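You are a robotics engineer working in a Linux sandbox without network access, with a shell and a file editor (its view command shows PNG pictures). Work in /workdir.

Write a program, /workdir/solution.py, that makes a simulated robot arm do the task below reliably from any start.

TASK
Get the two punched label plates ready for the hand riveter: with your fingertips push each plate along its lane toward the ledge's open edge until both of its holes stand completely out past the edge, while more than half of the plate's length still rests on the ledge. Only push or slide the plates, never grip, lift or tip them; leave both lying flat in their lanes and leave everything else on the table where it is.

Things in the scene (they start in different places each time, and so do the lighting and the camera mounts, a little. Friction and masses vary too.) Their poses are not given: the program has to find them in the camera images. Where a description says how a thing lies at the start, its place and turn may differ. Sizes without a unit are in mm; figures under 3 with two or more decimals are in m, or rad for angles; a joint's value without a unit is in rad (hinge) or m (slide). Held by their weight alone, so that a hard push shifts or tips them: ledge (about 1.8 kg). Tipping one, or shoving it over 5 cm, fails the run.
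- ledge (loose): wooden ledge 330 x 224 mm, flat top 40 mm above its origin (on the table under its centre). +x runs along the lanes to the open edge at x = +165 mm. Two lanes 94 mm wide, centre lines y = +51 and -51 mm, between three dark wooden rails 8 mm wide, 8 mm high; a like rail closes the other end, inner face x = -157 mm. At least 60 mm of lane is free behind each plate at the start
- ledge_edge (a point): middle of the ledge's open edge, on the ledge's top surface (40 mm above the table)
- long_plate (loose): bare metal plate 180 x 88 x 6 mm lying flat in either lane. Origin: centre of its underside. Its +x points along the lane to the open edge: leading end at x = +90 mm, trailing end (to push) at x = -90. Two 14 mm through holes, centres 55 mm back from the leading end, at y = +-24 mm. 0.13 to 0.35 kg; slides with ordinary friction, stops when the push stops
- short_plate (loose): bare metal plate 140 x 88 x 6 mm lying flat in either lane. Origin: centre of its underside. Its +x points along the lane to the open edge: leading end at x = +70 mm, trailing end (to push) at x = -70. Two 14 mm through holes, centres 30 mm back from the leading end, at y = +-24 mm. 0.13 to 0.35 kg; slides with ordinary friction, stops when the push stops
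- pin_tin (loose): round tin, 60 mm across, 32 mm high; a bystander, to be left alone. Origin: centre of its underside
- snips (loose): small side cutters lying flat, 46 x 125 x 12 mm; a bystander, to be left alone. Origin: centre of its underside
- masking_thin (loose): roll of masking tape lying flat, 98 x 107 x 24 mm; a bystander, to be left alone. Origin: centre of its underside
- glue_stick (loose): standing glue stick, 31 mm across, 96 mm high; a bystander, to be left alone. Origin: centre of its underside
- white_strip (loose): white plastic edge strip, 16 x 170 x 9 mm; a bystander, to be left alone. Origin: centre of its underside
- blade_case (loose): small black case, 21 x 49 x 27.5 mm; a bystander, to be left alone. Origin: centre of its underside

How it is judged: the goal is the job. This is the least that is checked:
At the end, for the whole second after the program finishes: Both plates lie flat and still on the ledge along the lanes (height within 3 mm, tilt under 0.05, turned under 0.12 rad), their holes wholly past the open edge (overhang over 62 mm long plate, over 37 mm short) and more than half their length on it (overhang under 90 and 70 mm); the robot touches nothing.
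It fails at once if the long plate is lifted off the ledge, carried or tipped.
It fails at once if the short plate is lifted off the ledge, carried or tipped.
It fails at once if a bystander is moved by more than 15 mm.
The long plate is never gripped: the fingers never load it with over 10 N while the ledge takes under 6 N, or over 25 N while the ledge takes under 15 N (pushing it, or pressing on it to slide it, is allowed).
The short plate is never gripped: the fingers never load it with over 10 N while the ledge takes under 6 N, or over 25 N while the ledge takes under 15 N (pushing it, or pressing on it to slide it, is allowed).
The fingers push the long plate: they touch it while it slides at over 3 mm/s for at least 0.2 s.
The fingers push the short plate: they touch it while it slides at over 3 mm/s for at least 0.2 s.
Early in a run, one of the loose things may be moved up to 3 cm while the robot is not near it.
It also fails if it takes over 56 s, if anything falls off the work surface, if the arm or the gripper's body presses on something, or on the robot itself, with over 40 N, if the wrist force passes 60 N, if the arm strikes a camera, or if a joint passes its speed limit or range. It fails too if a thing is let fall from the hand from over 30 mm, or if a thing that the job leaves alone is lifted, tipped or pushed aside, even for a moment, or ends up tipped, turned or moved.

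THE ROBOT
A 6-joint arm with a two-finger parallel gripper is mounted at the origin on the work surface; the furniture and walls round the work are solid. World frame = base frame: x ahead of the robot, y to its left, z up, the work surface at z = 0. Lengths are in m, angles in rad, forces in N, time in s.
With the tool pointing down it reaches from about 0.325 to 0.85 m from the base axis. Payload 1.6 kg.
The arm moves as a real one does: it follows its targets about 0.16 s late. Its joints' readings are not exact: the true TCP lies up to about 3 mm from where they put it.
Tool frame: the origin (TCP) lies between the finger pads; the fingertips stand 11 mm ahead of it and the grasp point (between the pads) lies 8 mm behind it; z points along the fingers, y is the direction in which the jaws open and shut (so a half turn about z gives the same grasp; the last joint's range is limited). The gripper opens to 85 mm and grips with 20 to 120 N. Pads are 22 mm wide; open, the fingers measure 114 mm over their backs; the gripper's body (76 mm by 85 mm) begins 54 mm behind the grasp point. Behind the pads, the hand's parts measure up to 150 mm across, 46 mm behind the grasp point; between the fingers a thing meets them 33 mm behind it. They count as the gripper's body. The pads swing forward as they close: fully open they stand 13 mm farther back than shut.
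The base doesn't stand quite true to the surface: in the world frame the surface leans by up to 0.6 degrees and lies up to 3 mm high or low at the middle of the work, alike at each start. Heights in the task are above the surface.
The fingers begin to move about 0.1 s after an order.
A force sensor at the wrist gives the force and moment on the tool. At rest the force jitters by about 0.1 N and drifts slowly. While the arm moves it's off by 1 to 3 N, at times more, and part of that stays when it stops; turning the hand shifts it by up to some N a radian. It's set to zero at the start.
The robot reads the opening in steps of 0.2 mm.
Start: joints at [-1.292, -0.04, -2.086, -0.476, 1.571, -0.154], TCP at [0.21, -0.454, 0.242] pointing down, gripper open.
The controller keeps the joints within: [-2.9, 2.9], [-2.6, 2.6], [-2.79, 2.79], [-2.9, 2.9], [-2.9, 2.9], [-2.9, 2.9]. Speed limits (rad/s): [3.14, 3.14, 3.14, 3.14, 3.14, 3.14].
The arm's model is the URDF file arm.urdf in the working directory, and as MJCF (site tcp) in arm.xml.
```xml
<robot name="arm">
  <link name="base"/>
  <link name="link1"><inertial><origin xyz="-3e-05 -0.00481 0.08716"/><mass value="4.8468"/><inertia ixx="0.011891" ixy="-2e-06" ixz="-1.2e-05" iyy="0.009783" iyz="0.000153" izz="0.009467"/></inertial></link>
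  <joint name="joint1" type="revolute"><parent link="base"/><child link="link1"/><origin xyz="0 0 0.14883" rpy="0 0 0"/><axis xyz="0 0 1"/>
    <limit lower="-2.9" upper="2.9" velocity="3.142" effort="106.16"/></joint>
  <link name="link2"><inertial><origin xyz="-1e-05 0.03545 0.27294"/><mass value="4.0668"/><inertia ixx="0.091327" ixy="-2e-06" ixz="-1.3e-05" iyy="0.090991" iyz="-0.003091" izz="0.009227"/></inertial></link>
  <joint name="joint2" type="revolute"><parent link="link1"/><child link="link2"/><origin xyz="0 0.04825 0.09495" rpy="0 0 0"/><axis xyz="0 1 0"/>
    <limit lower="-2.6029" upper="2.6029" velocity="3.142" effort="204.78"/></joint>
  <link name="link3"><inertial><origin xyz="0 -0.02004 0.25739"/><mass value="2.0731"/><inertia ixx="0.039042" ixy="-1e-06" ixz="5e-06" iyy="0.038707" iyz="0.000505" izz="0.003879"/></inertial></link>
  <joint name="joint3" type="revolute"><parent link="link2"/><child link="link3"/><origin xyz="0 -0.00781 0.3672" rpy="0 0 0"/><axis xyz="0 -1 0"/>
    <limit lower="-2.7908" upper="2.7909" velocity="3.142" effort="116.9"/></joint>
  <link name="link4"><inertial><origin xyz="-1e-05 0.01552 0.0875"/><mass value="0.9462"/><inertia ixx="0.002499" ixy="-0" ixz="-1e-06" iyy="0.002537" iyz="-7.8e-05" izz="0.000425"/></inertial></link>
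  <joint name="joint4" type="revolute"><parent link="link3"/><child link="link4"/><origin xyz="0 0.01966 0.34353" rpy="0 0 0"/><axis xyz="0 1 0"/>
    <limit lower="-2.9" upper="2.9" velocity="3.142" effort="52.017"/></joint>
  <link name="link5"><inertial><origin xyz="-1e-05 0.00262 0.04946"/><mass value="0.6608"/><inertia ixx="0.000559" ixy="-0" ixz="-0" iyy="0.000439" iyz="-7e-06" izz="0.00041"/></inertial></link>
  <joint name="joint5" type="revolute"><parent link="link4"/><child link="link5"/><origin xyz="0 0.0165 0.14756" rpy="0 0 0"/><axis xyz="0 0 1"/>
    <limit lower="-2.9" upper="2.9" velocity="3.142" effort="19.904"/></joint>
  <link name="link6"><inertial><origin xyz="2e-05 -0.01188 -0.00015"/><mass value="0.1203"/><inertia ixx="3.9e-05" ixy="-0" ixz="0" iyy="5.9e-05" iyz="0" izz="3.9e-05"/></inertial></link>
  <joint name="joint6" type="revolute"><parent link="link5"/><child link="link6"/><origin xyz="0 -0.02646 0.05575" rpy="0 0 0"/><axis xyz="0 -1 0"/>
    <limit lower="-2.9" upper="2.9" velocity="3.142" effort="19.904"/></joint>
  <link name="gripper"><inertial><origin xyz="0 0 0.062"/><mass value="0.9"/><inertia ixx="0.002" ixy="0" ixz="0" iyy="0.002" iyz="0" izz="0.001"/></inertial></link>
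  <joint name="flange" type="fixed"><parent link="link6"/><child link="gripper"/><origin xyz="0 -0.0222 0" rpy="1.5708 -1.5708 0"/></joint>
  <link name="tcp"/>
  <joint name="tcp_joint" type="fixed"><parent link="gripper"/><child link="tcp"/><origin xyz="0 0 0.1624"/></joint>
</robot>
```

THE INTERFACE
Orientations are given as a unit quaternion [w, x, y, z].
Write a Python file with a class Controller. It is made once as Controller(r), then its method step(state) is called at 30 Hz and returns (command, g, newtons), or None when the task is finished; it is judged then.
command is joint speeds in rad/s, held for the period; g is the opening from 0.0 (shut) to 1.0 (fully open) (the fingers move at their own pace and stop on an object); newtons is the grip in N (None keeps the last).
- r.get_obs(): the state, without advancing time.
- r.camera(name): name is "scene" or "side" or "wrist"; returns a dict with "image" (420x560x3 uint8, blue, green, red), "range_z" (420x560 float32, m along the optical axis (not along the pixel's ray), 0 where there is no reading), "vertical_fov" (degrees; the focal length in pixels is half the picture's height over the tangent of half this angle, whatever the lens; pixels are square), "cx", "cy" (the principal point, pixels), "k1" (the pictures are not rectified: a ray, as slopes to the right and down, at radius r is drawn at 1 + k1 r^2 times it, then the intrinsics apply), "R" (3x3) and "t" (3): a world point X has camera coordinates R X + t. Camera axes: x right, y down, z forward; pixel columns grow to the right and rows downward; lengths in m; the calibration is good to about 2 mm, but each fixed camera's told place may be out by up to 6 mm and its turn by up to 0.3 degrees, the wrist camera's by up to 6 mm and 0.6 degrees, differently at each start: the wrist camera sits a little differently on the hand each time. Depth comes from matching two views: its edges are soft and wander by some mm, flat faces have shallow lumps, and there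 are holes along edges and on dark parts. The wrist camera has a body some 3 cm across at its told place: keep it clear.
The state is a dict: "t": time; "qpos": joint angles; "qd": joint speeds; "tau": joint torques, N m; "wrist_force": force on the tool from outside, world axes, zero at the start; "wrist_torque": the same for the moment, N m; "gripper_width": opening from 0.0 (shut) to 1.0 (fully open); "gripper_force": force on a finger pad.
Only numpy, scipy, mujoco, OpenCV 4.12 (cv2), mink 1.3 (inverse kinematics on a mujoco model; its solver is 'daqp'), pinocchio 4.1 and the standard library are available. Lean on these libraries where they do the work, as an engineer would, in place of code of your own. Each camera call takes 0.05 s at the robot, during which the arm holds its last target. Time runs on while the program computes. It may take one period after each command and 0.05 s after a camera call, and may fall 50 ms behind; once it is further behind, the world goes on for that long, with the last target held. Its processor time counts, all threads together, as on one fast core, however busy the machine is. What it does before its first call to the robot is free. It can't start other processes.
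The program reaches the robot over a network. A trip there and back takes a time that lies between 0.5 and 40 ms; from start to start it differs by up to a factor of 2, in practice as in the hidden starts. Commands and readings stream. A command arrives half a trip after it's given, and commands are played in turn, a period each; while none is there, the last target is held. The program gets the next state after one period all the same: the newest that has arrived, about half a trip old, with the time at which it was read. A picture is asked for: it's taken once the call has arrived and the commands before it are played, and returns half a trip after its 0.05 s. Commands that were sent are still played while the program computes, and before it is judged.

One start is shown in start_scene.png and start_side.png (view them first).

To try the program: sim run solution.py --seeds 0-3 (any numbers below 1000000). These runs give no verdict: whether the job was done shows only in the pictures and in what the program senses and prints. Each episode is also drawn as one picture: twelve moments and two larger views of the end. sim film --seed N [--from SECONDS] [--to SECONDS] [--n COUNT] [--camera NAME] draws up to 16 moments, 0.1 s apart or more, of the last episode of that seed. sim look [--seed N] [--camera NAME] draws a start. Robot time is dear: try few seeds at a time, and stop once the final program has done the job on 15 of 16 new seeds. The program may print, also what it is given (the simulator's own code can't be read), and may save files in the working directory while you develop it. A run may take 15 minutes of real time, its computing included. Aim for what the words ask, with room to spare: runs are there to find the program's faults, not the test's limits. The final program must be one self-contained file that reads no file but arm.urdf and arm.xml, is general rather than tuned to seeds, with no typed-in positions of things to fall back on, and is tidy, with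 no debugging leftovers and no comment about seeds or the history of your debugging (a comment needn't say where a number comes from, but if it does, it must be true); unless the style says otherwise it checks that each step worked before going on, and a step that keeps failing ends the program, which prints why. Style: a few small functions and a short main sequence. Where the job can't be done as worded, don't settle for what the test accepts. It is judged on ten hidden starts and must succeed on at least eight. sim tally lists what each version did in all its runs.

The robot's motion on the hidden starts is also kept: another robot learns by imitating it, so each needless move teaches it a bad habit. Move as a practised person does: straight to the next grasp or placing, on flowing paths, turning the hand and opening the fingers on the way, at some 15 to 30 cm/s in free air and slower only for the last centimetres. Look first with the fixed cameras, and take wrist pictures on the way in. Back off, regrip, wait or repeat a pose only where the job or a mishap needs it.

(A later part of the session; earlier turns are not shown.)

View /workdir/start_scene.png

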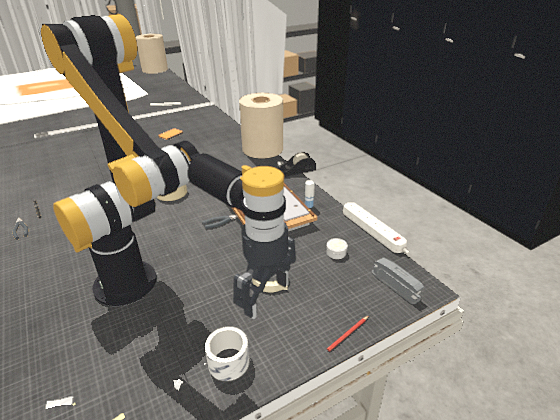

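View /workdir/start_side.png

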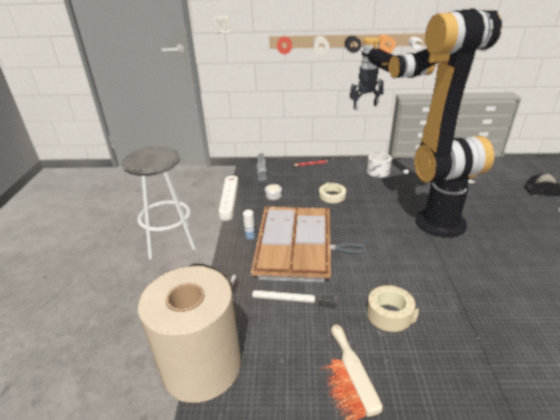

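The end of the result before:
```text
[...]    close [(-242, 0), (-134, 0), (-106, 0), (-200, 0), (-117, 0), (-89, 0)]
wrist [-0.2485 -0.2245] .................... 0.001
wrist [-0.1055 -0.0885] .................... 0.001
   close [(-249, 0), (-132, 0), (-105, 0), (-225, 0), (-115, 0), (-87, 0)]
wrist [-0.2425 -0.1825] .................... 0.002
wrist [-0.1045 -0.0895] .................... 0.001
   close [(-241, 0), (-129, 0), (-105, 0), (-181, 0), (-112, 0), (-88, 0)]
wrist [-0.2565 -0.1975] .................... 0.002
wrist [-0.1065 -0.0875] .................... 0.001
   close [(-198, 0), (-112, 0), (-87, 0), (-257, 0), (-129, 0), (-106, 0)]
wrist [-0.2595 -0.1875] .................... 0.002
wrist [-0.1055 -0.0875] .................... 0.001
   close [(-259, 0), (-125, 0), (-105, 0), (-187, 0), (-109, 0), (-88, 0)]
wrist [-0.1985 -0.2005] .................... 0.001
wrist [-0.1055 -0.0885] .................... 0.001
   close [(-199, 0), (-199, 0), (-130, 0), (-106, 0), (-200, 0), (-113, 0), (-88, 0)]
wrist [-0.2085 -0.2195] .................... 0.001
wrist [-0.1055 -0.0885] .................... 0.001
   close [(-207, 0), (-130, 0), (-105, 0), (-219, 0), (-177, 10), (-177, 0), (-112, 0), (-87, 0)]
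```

```bash
cd /workdir; sim run solution.py --seeds 102; sim run solution.py --seeds 200-207
```

```text
seed 102: ran (14.68 s)
  peaks (forces smoothed over 0.04 s; joint_speed as a share of its limit): {'wrist_N': 15.59, 'joint_speed': 0.26}
  printed:
    done: the short plate overhangs by 53 mm
    done: the long plate overhangs by 74 mm
seed 102 drawn, picture: /workdir/pics/film_25_102.png
1 run
seed 200: ran (13.92 s)
  peaks (forces smoothed over 0.04 s; joint_speed as a share of its limit): {'wrist_N': 13.6, 'joint_speed': 0.23}
  printed:
    done: the long plate overhangs by 74 mm
    done: the short plate overhangs by 50 mm
seed 201: ran (14.41 s)
  peaks (forces smoothed over 0.04 s; joint_speed as a share of its limit): {'wrist_N': 9.69, 'joint_speed': 0.27}
  printed:
    done: the long plate overhangs by 75 mm
    done: the short plate overhangs by 53 mm
seed 202: ran (15.07 s)
  peaks (forces smoothed over 0.04 s; joint_speed as a share of its limit): {'wrist_N': 14.95, 'joint_speed': 0.25}
  printed:
    done: the long plate overhangs by 76 mm
    done: the short plate overhangs by 53 mm
seed 203: ran (14.7 s)
  peaks (forces smoothed over 0.04 s; joint_speed as a share of its limit): {'wrist_N': 14.99, 'joint_speed': 0.35}
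  printed:
    done: the short plate overhangs by 54 mm
    done: the long plate overhangs by 75 mm
seed 204: ran (14.17 s)
  peaks (forces smoothed over 0.04 s; joint_speed as a share of its limit): {'wrist_N': 13.72, 'joint_speed': 0.32}
  printed:
    done: the short plate overhangs by 53 mm
    done: the long plate overhangs by 73 mm
seed 205: ran (14.6 s)
  peaks (forces smoothed over 0.04 s; joint_speed as a share of its limit): {'wrist_N': 9.91, 'joint_speed': 0.3}
  printed:
    done: the short plate overhangs by 53 mm
    done: the long plate overhangs by 75 mm
seed 206: ran (14.63 s)
  peaks (forces smoothed over 0.04 s; joint_speed as a share of its limit): {'wrist_N': 11.52, 'joint_speed': 0.3}
  printed:
    done: the long plate overhangs by 76 mm
    done: the short plate overhangs by 51 mm
seed 207: ran (13.47 s)
  peaks (forces smoothed over 0.04 s; joint_speed as a share of its limit): {'wrist_N': 11.65, 'joint_speed': 0.29}
  printed:
    done: the long plate overhangs by 76 mm
    done: the short plate overhangs by 53 mm
seed 200 drawn, picture: /workdir/pics/film_33_200.png
seed 201 drawn, picture: /workdir/pics/film_33_201.png
seed 202 drawn, picture: /workdir/pics/film_33_202.png
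seed 203 drawn, picture: /workdir/pics/film_33_203.png
seed 204 drawn, picture: /workdir/pics/film_33_204.png
seed 205 drawn, picture: /workdir/pics/film_33_205.png
seed 206 drawn, picture: /workdir/pics/film_33_206.png
seed 207 drawn, picture: /workdir/pics/film_33_207.png
8 run
```

```bash
cd /workdir; sim run solution.py --seeds 208-215 | grep -v drawn; python - <<'E'
import cv2,glob,numpy as np
for name,rng in (("a",range(200,208)),("b",range(208,216))):
    t=[]
    for s in rng:
        f=glob.glob(f"pics/film_*_{s}.png")
        im=cv2.imread(f[0])[675:] if f else np.zeros((450,1200,3),np.uint8)
        t.append(cv2.resize(im,None,fx=.85,fy=.85))
    cv2.imwrite(f"pics/end_{name}.png",np.vstack([np.hstack(t[i:i+2]) for i in range(0,8,2)]))
E
```

View /workdir/pics/end_a.png

View /workdir/pics/end_b.png

```text
seed 208: ran (14.3 s)
  peaks (forces smoothed over 0.04 s; joint_speed as a share of its limit): {'wrist_N': 12.25, 'joint_speed': 0.26}
  printed:
    done: the short plate overhangs by 53 mm
    done: the long plate overhangs by 75 mm
seed 209: ran (14.96 s)
  peaks (forces smoothed over 0.04 s; joint_speed as a share of its limit): {'wrist_N': 8.39, 'joint_speed': 0.34}
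  printed:
    done: the long plate overhangs by 77 mm
    done: the short plate overhangs by 53 mm
seed 210: ran (14.38 s)
  peaks (forces smoothed over 0.04 s; joint_speed as a share of its limit): {'wrist_N': 10.21, 'joint_speed': 0.31}
  printed:
    done: the long plate overhangs by 77 mm
    done: the short plate overhangs by 53 mm
seed 211: ran (14.41 s)
  peaks (forces smoothed over 0.04 s; joint_speed as a share of its limit): {'wrist_N': 13.82, 'joint_speed': 0.27}
  printed:
    done: the short plate overhangs by 52 mm
    done: the long plate overhangs by 73 mm
seed 212: ran (15.56 s)
  peaks (forces smoothed over 0.04 s; joint_speed as a share of its limit): {'wrist_N': 10.31, 'joint_speed': 0.24}
  printed:
    done: the long plate overhangs by 73 mm
    done: the short plate overhangs by 49 mm
seed 213: ran (14.62 s)
  peaks (forces smoothed over 0.04 s; joint_speed as a share of its limit): {'wrist_N': 13.9, 'joint_speed': 0.26}
  printed:
    done: the long plate overhangs by 76 mm
    done: the short plate overhangs by 53 mm
seed 214: ran (13.6 s)
  peaks (forces smoothed over 0.04 s; joint_speed as a share of its limit): {'wrist_N': 13.83, 'joint_speed': 0.34}
  printed:
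    done: the long plate overhangs by 75 mm
    done: the short plate overhangs by 51 mm
seed 215: ran (13.96 s)
  peaks (forces smoothed over 0.04 s; joint_speed as a share of its limit): {'wrist_N': 14.94, 'joint_speed': 0.23}
  printed:
    done: the long plate overhangs by 74 mm
    done: the short plate overhangs by 51 mm
8 run
```

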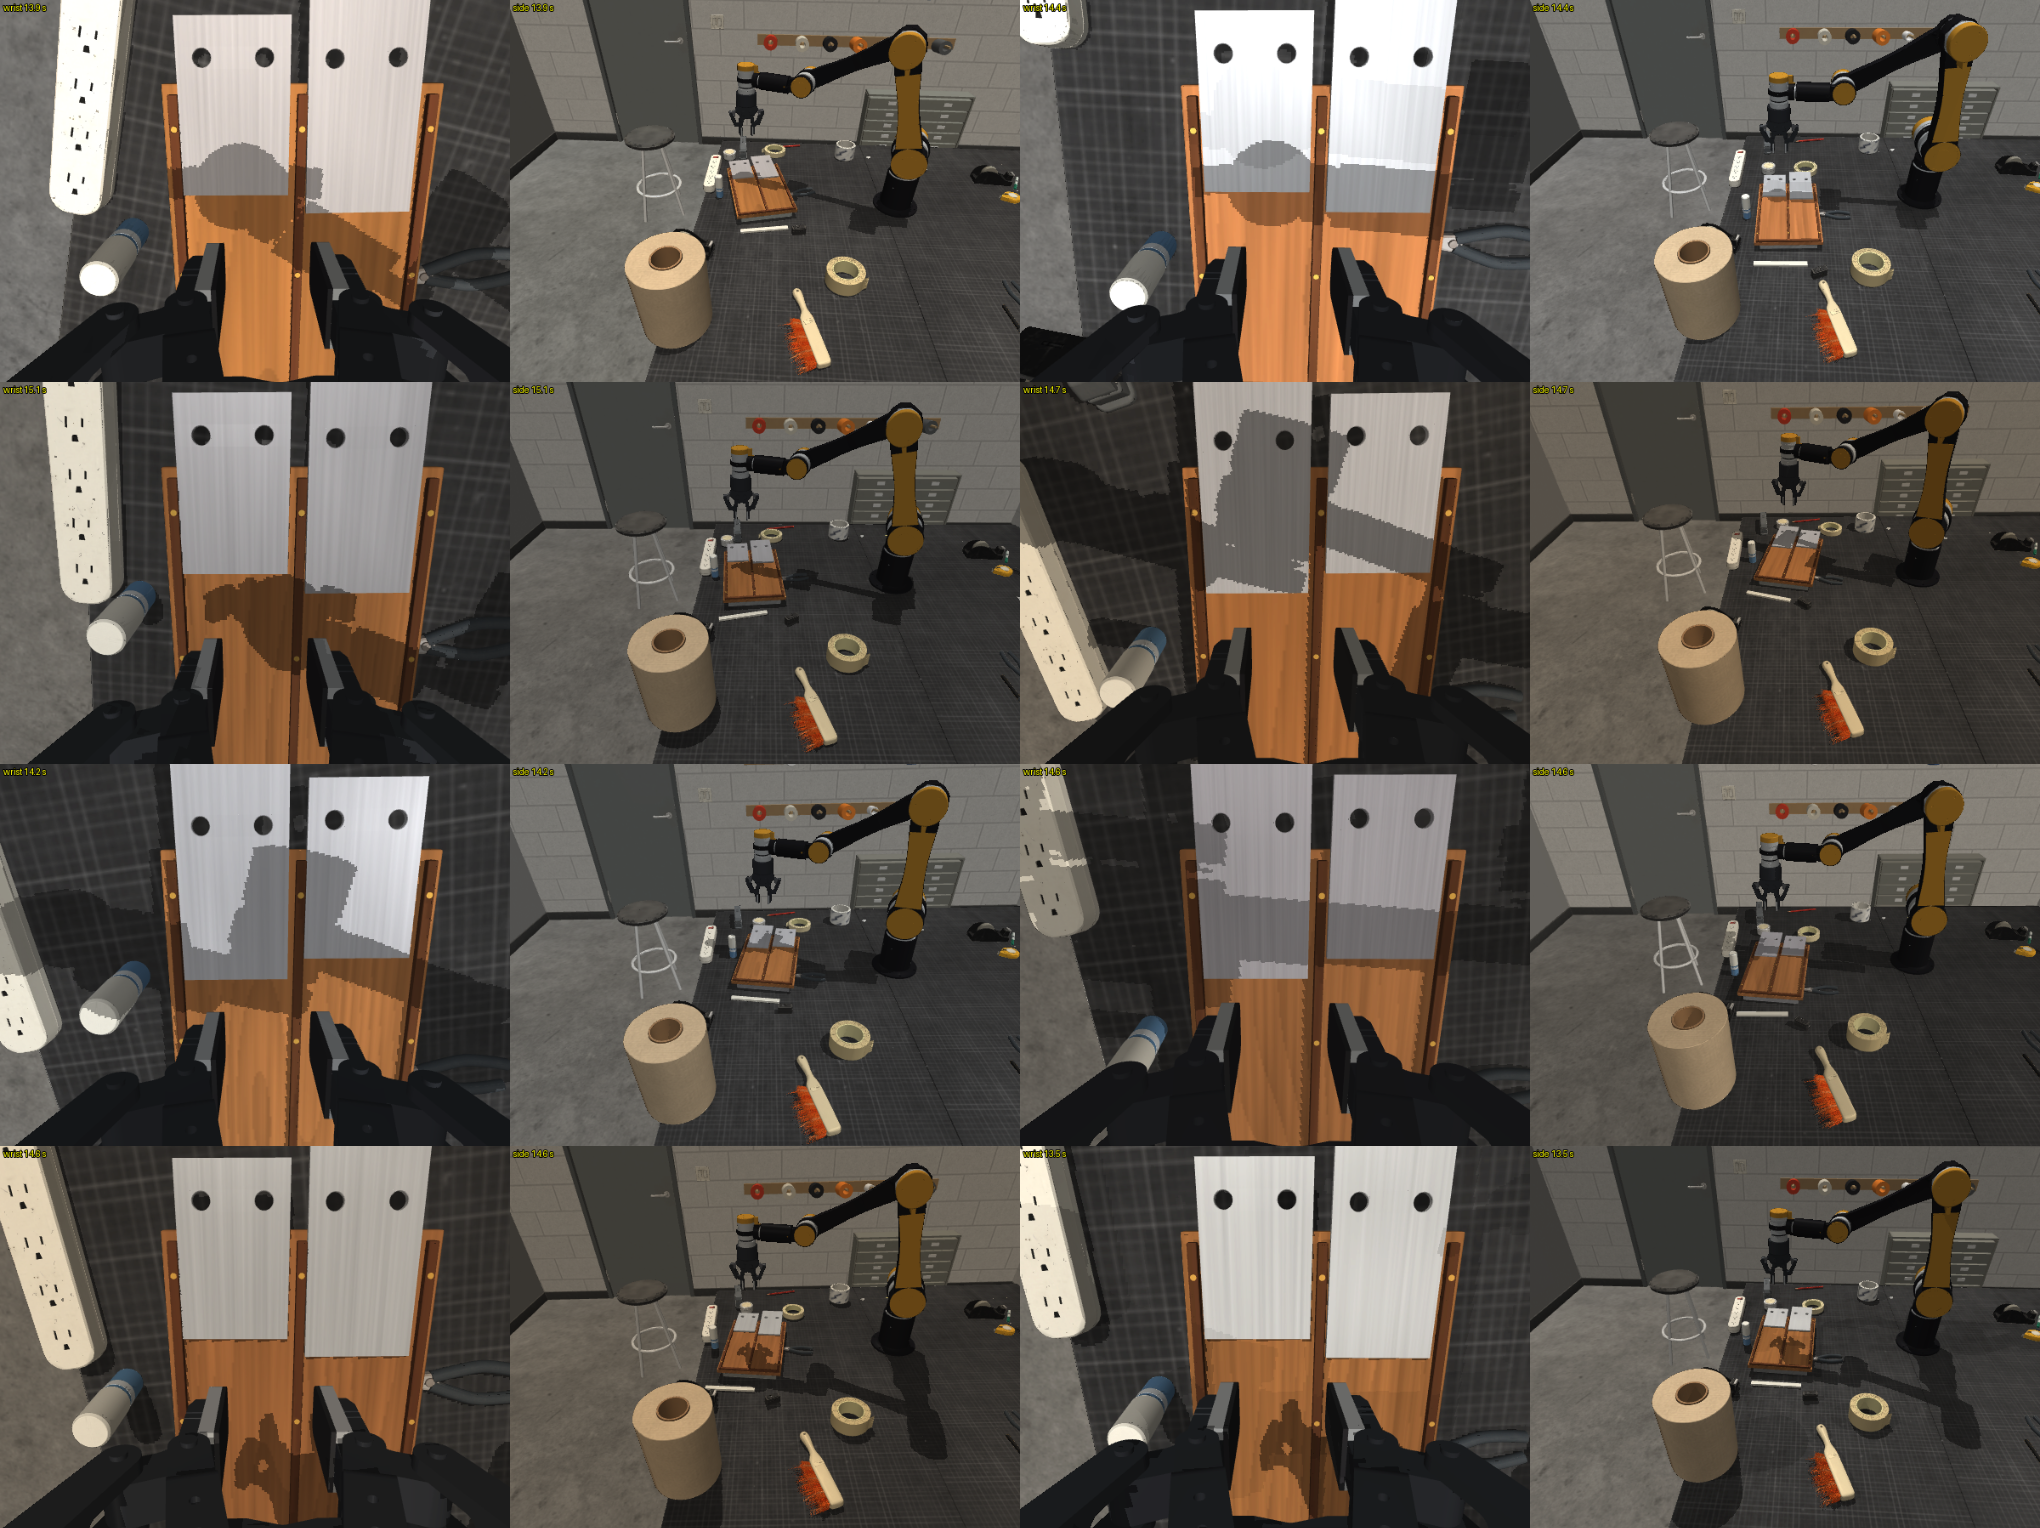

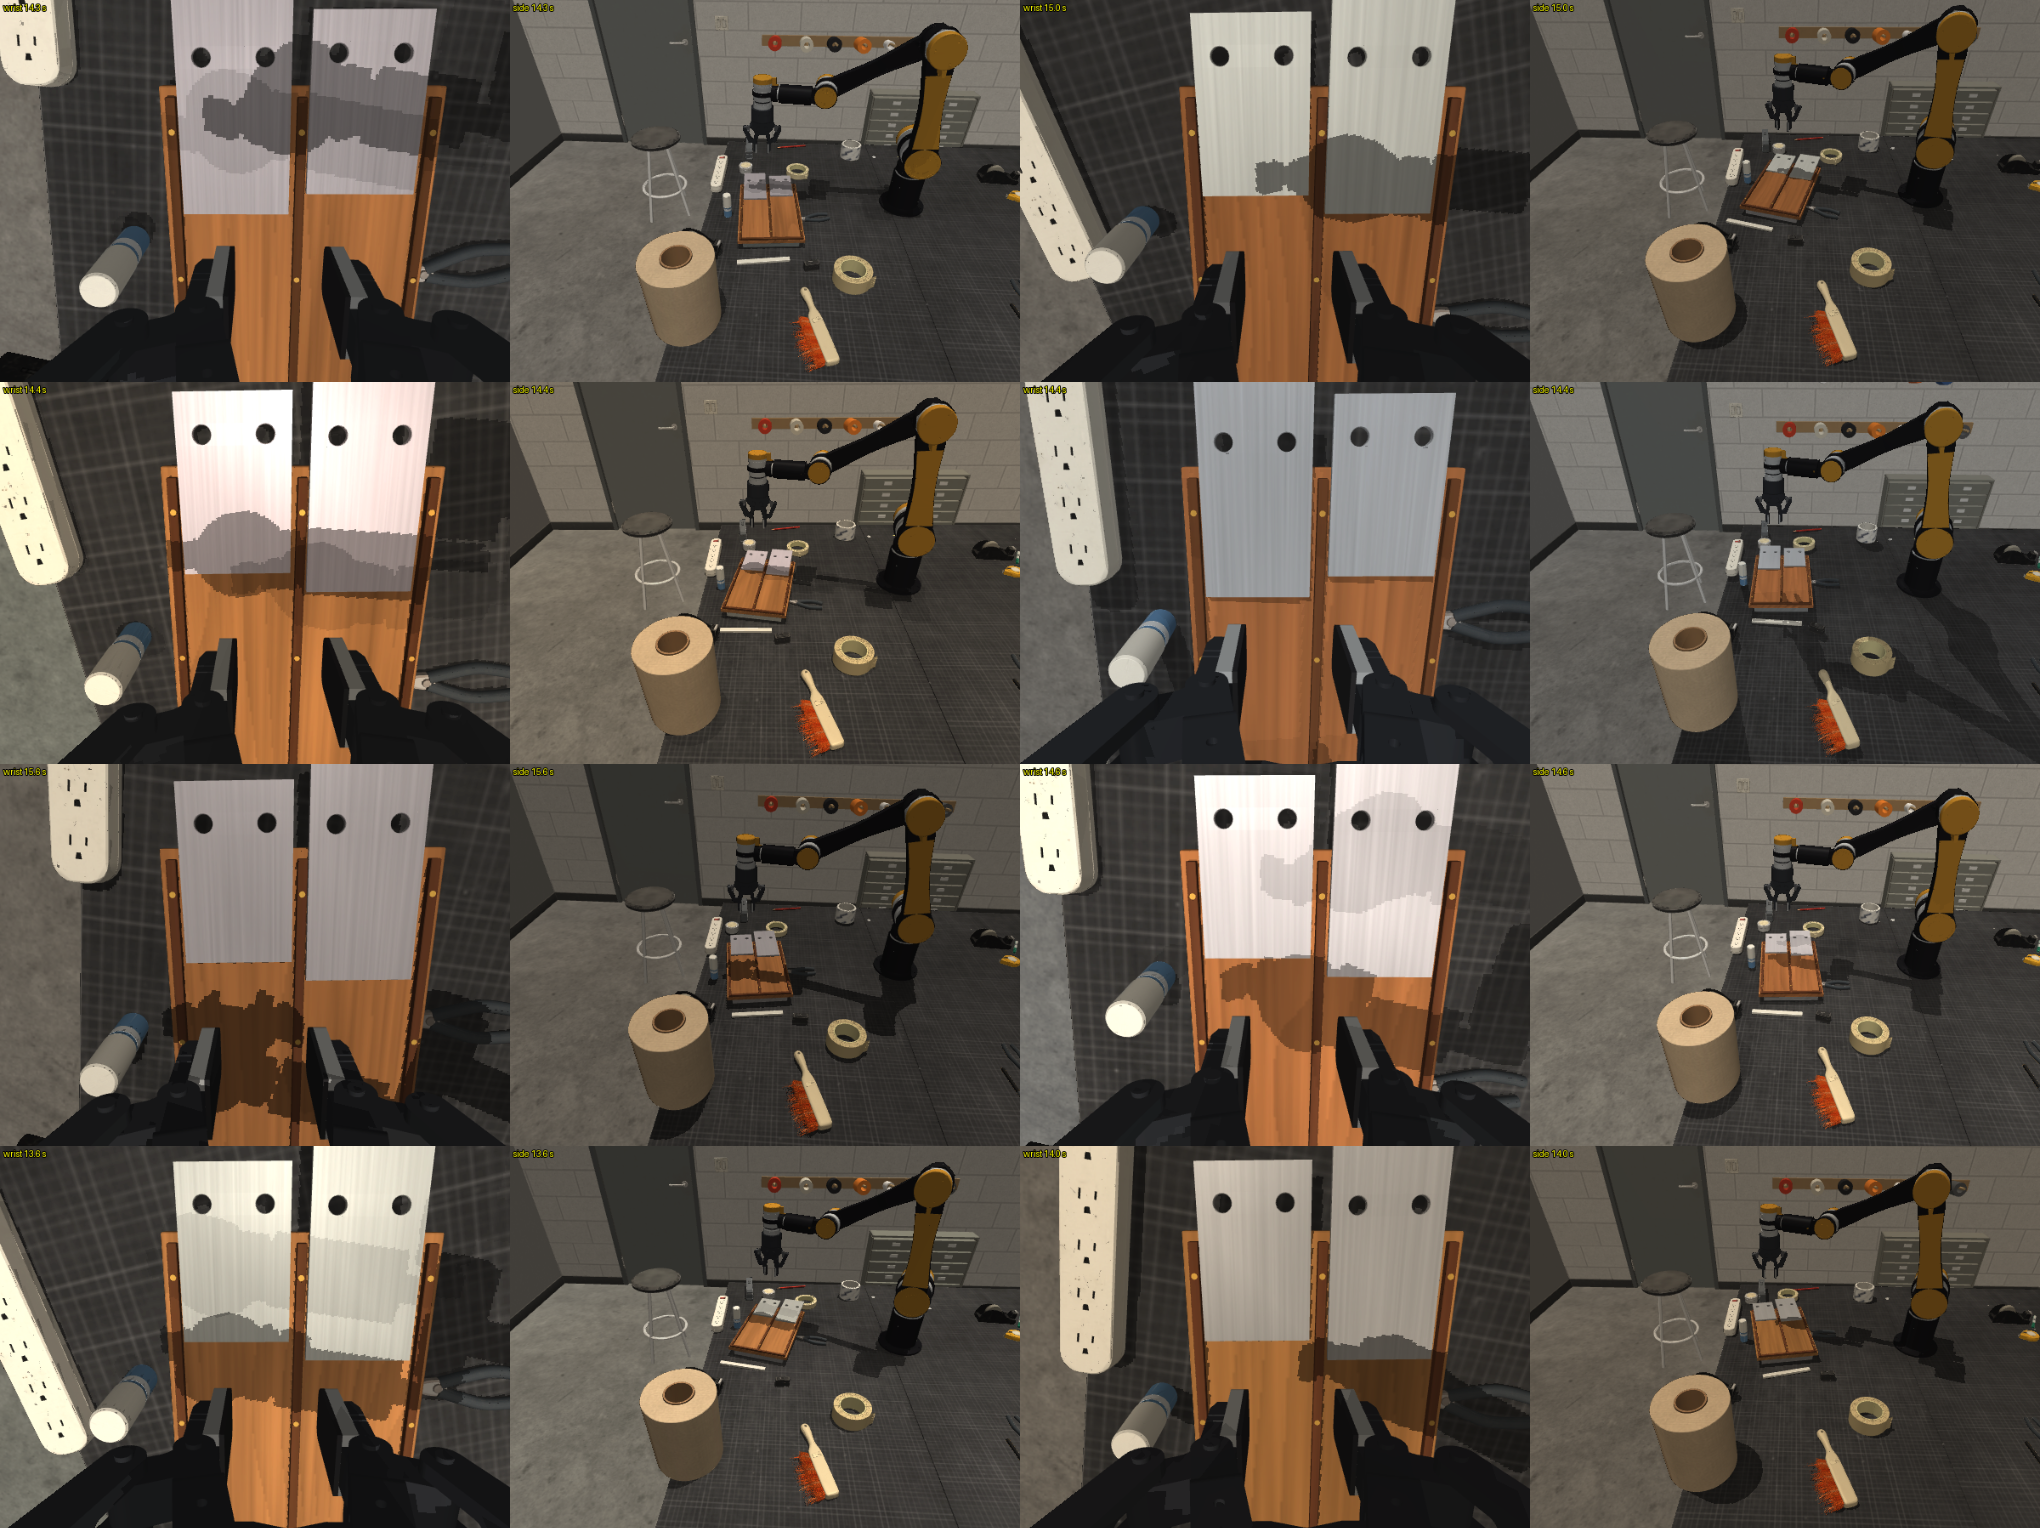

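```bash
cd /workdir; sim film --seed 215 --from 6.2 --to 8.4 --n 12 --camera wrist; sim tally; rm -rf __pycache__
```

```text
picture: /workdir/pics/part_0_215.png
version 1, dev/probe0.py: 7 runs, on seeds 0-5,102; peak wrist force 0 N, highest fall 0 mm, largest shift of a thing to be left alone 0 mm
version 2, dev/probe1.py: 1 runs, on seeds 1; peak wrist force 20 N, highest fall 0 mm, largest shift of a thing to be left alone 0 mm
version 3, dev/w.py: 2 runs, on seeds 1-2; peak wrist force 12 N, highest fall 0 mm, largest shift of a thing to be left alone 0 mm
version 4, dev/wl.py: 1 runs, on seeds 1; peak wrist force 16 N, highest fall 0 mm, largest shift of a thing to be left alone 0 mm
version 5, dev/w.py: 3 runs, on seeds 3-5; peak wrist force 18 N, highest fall 0 mm, largest shift of a thing to be left alone 0 mm
version 6, dev/wa.py: 1 runs, on seeds 6; peak wrist force 15 N, highest fall 0 mm, largest shift of a thing to be left alone 0 mm
version 7, dev/wb.py: 1 runs, on seeds 7; peak wrist force 10 N, highest fall 0 mm, largest shift of a thing to be left alone 0 mm
version 8, solution.py: 8 runs, on seeds 100-107; peak wrist force 13 N, highest fall 0 mm, largest shift of a thing to be left alone 0 mm
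version 9, solution.py as it stands: 17 runs, on seeds 102,200-215; peak wrist force 16 N, highest fall 0 mm, largest shift of a thing to be left alone 0 mm
```

View /workdir/pics/part_0_215.png

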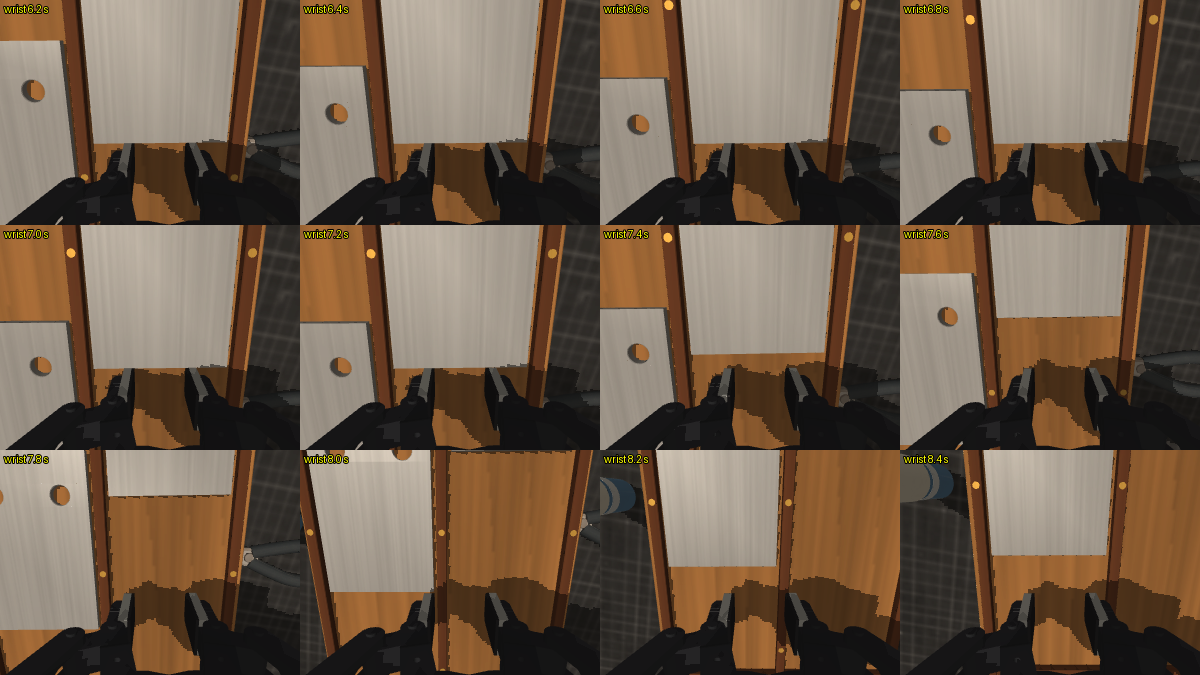

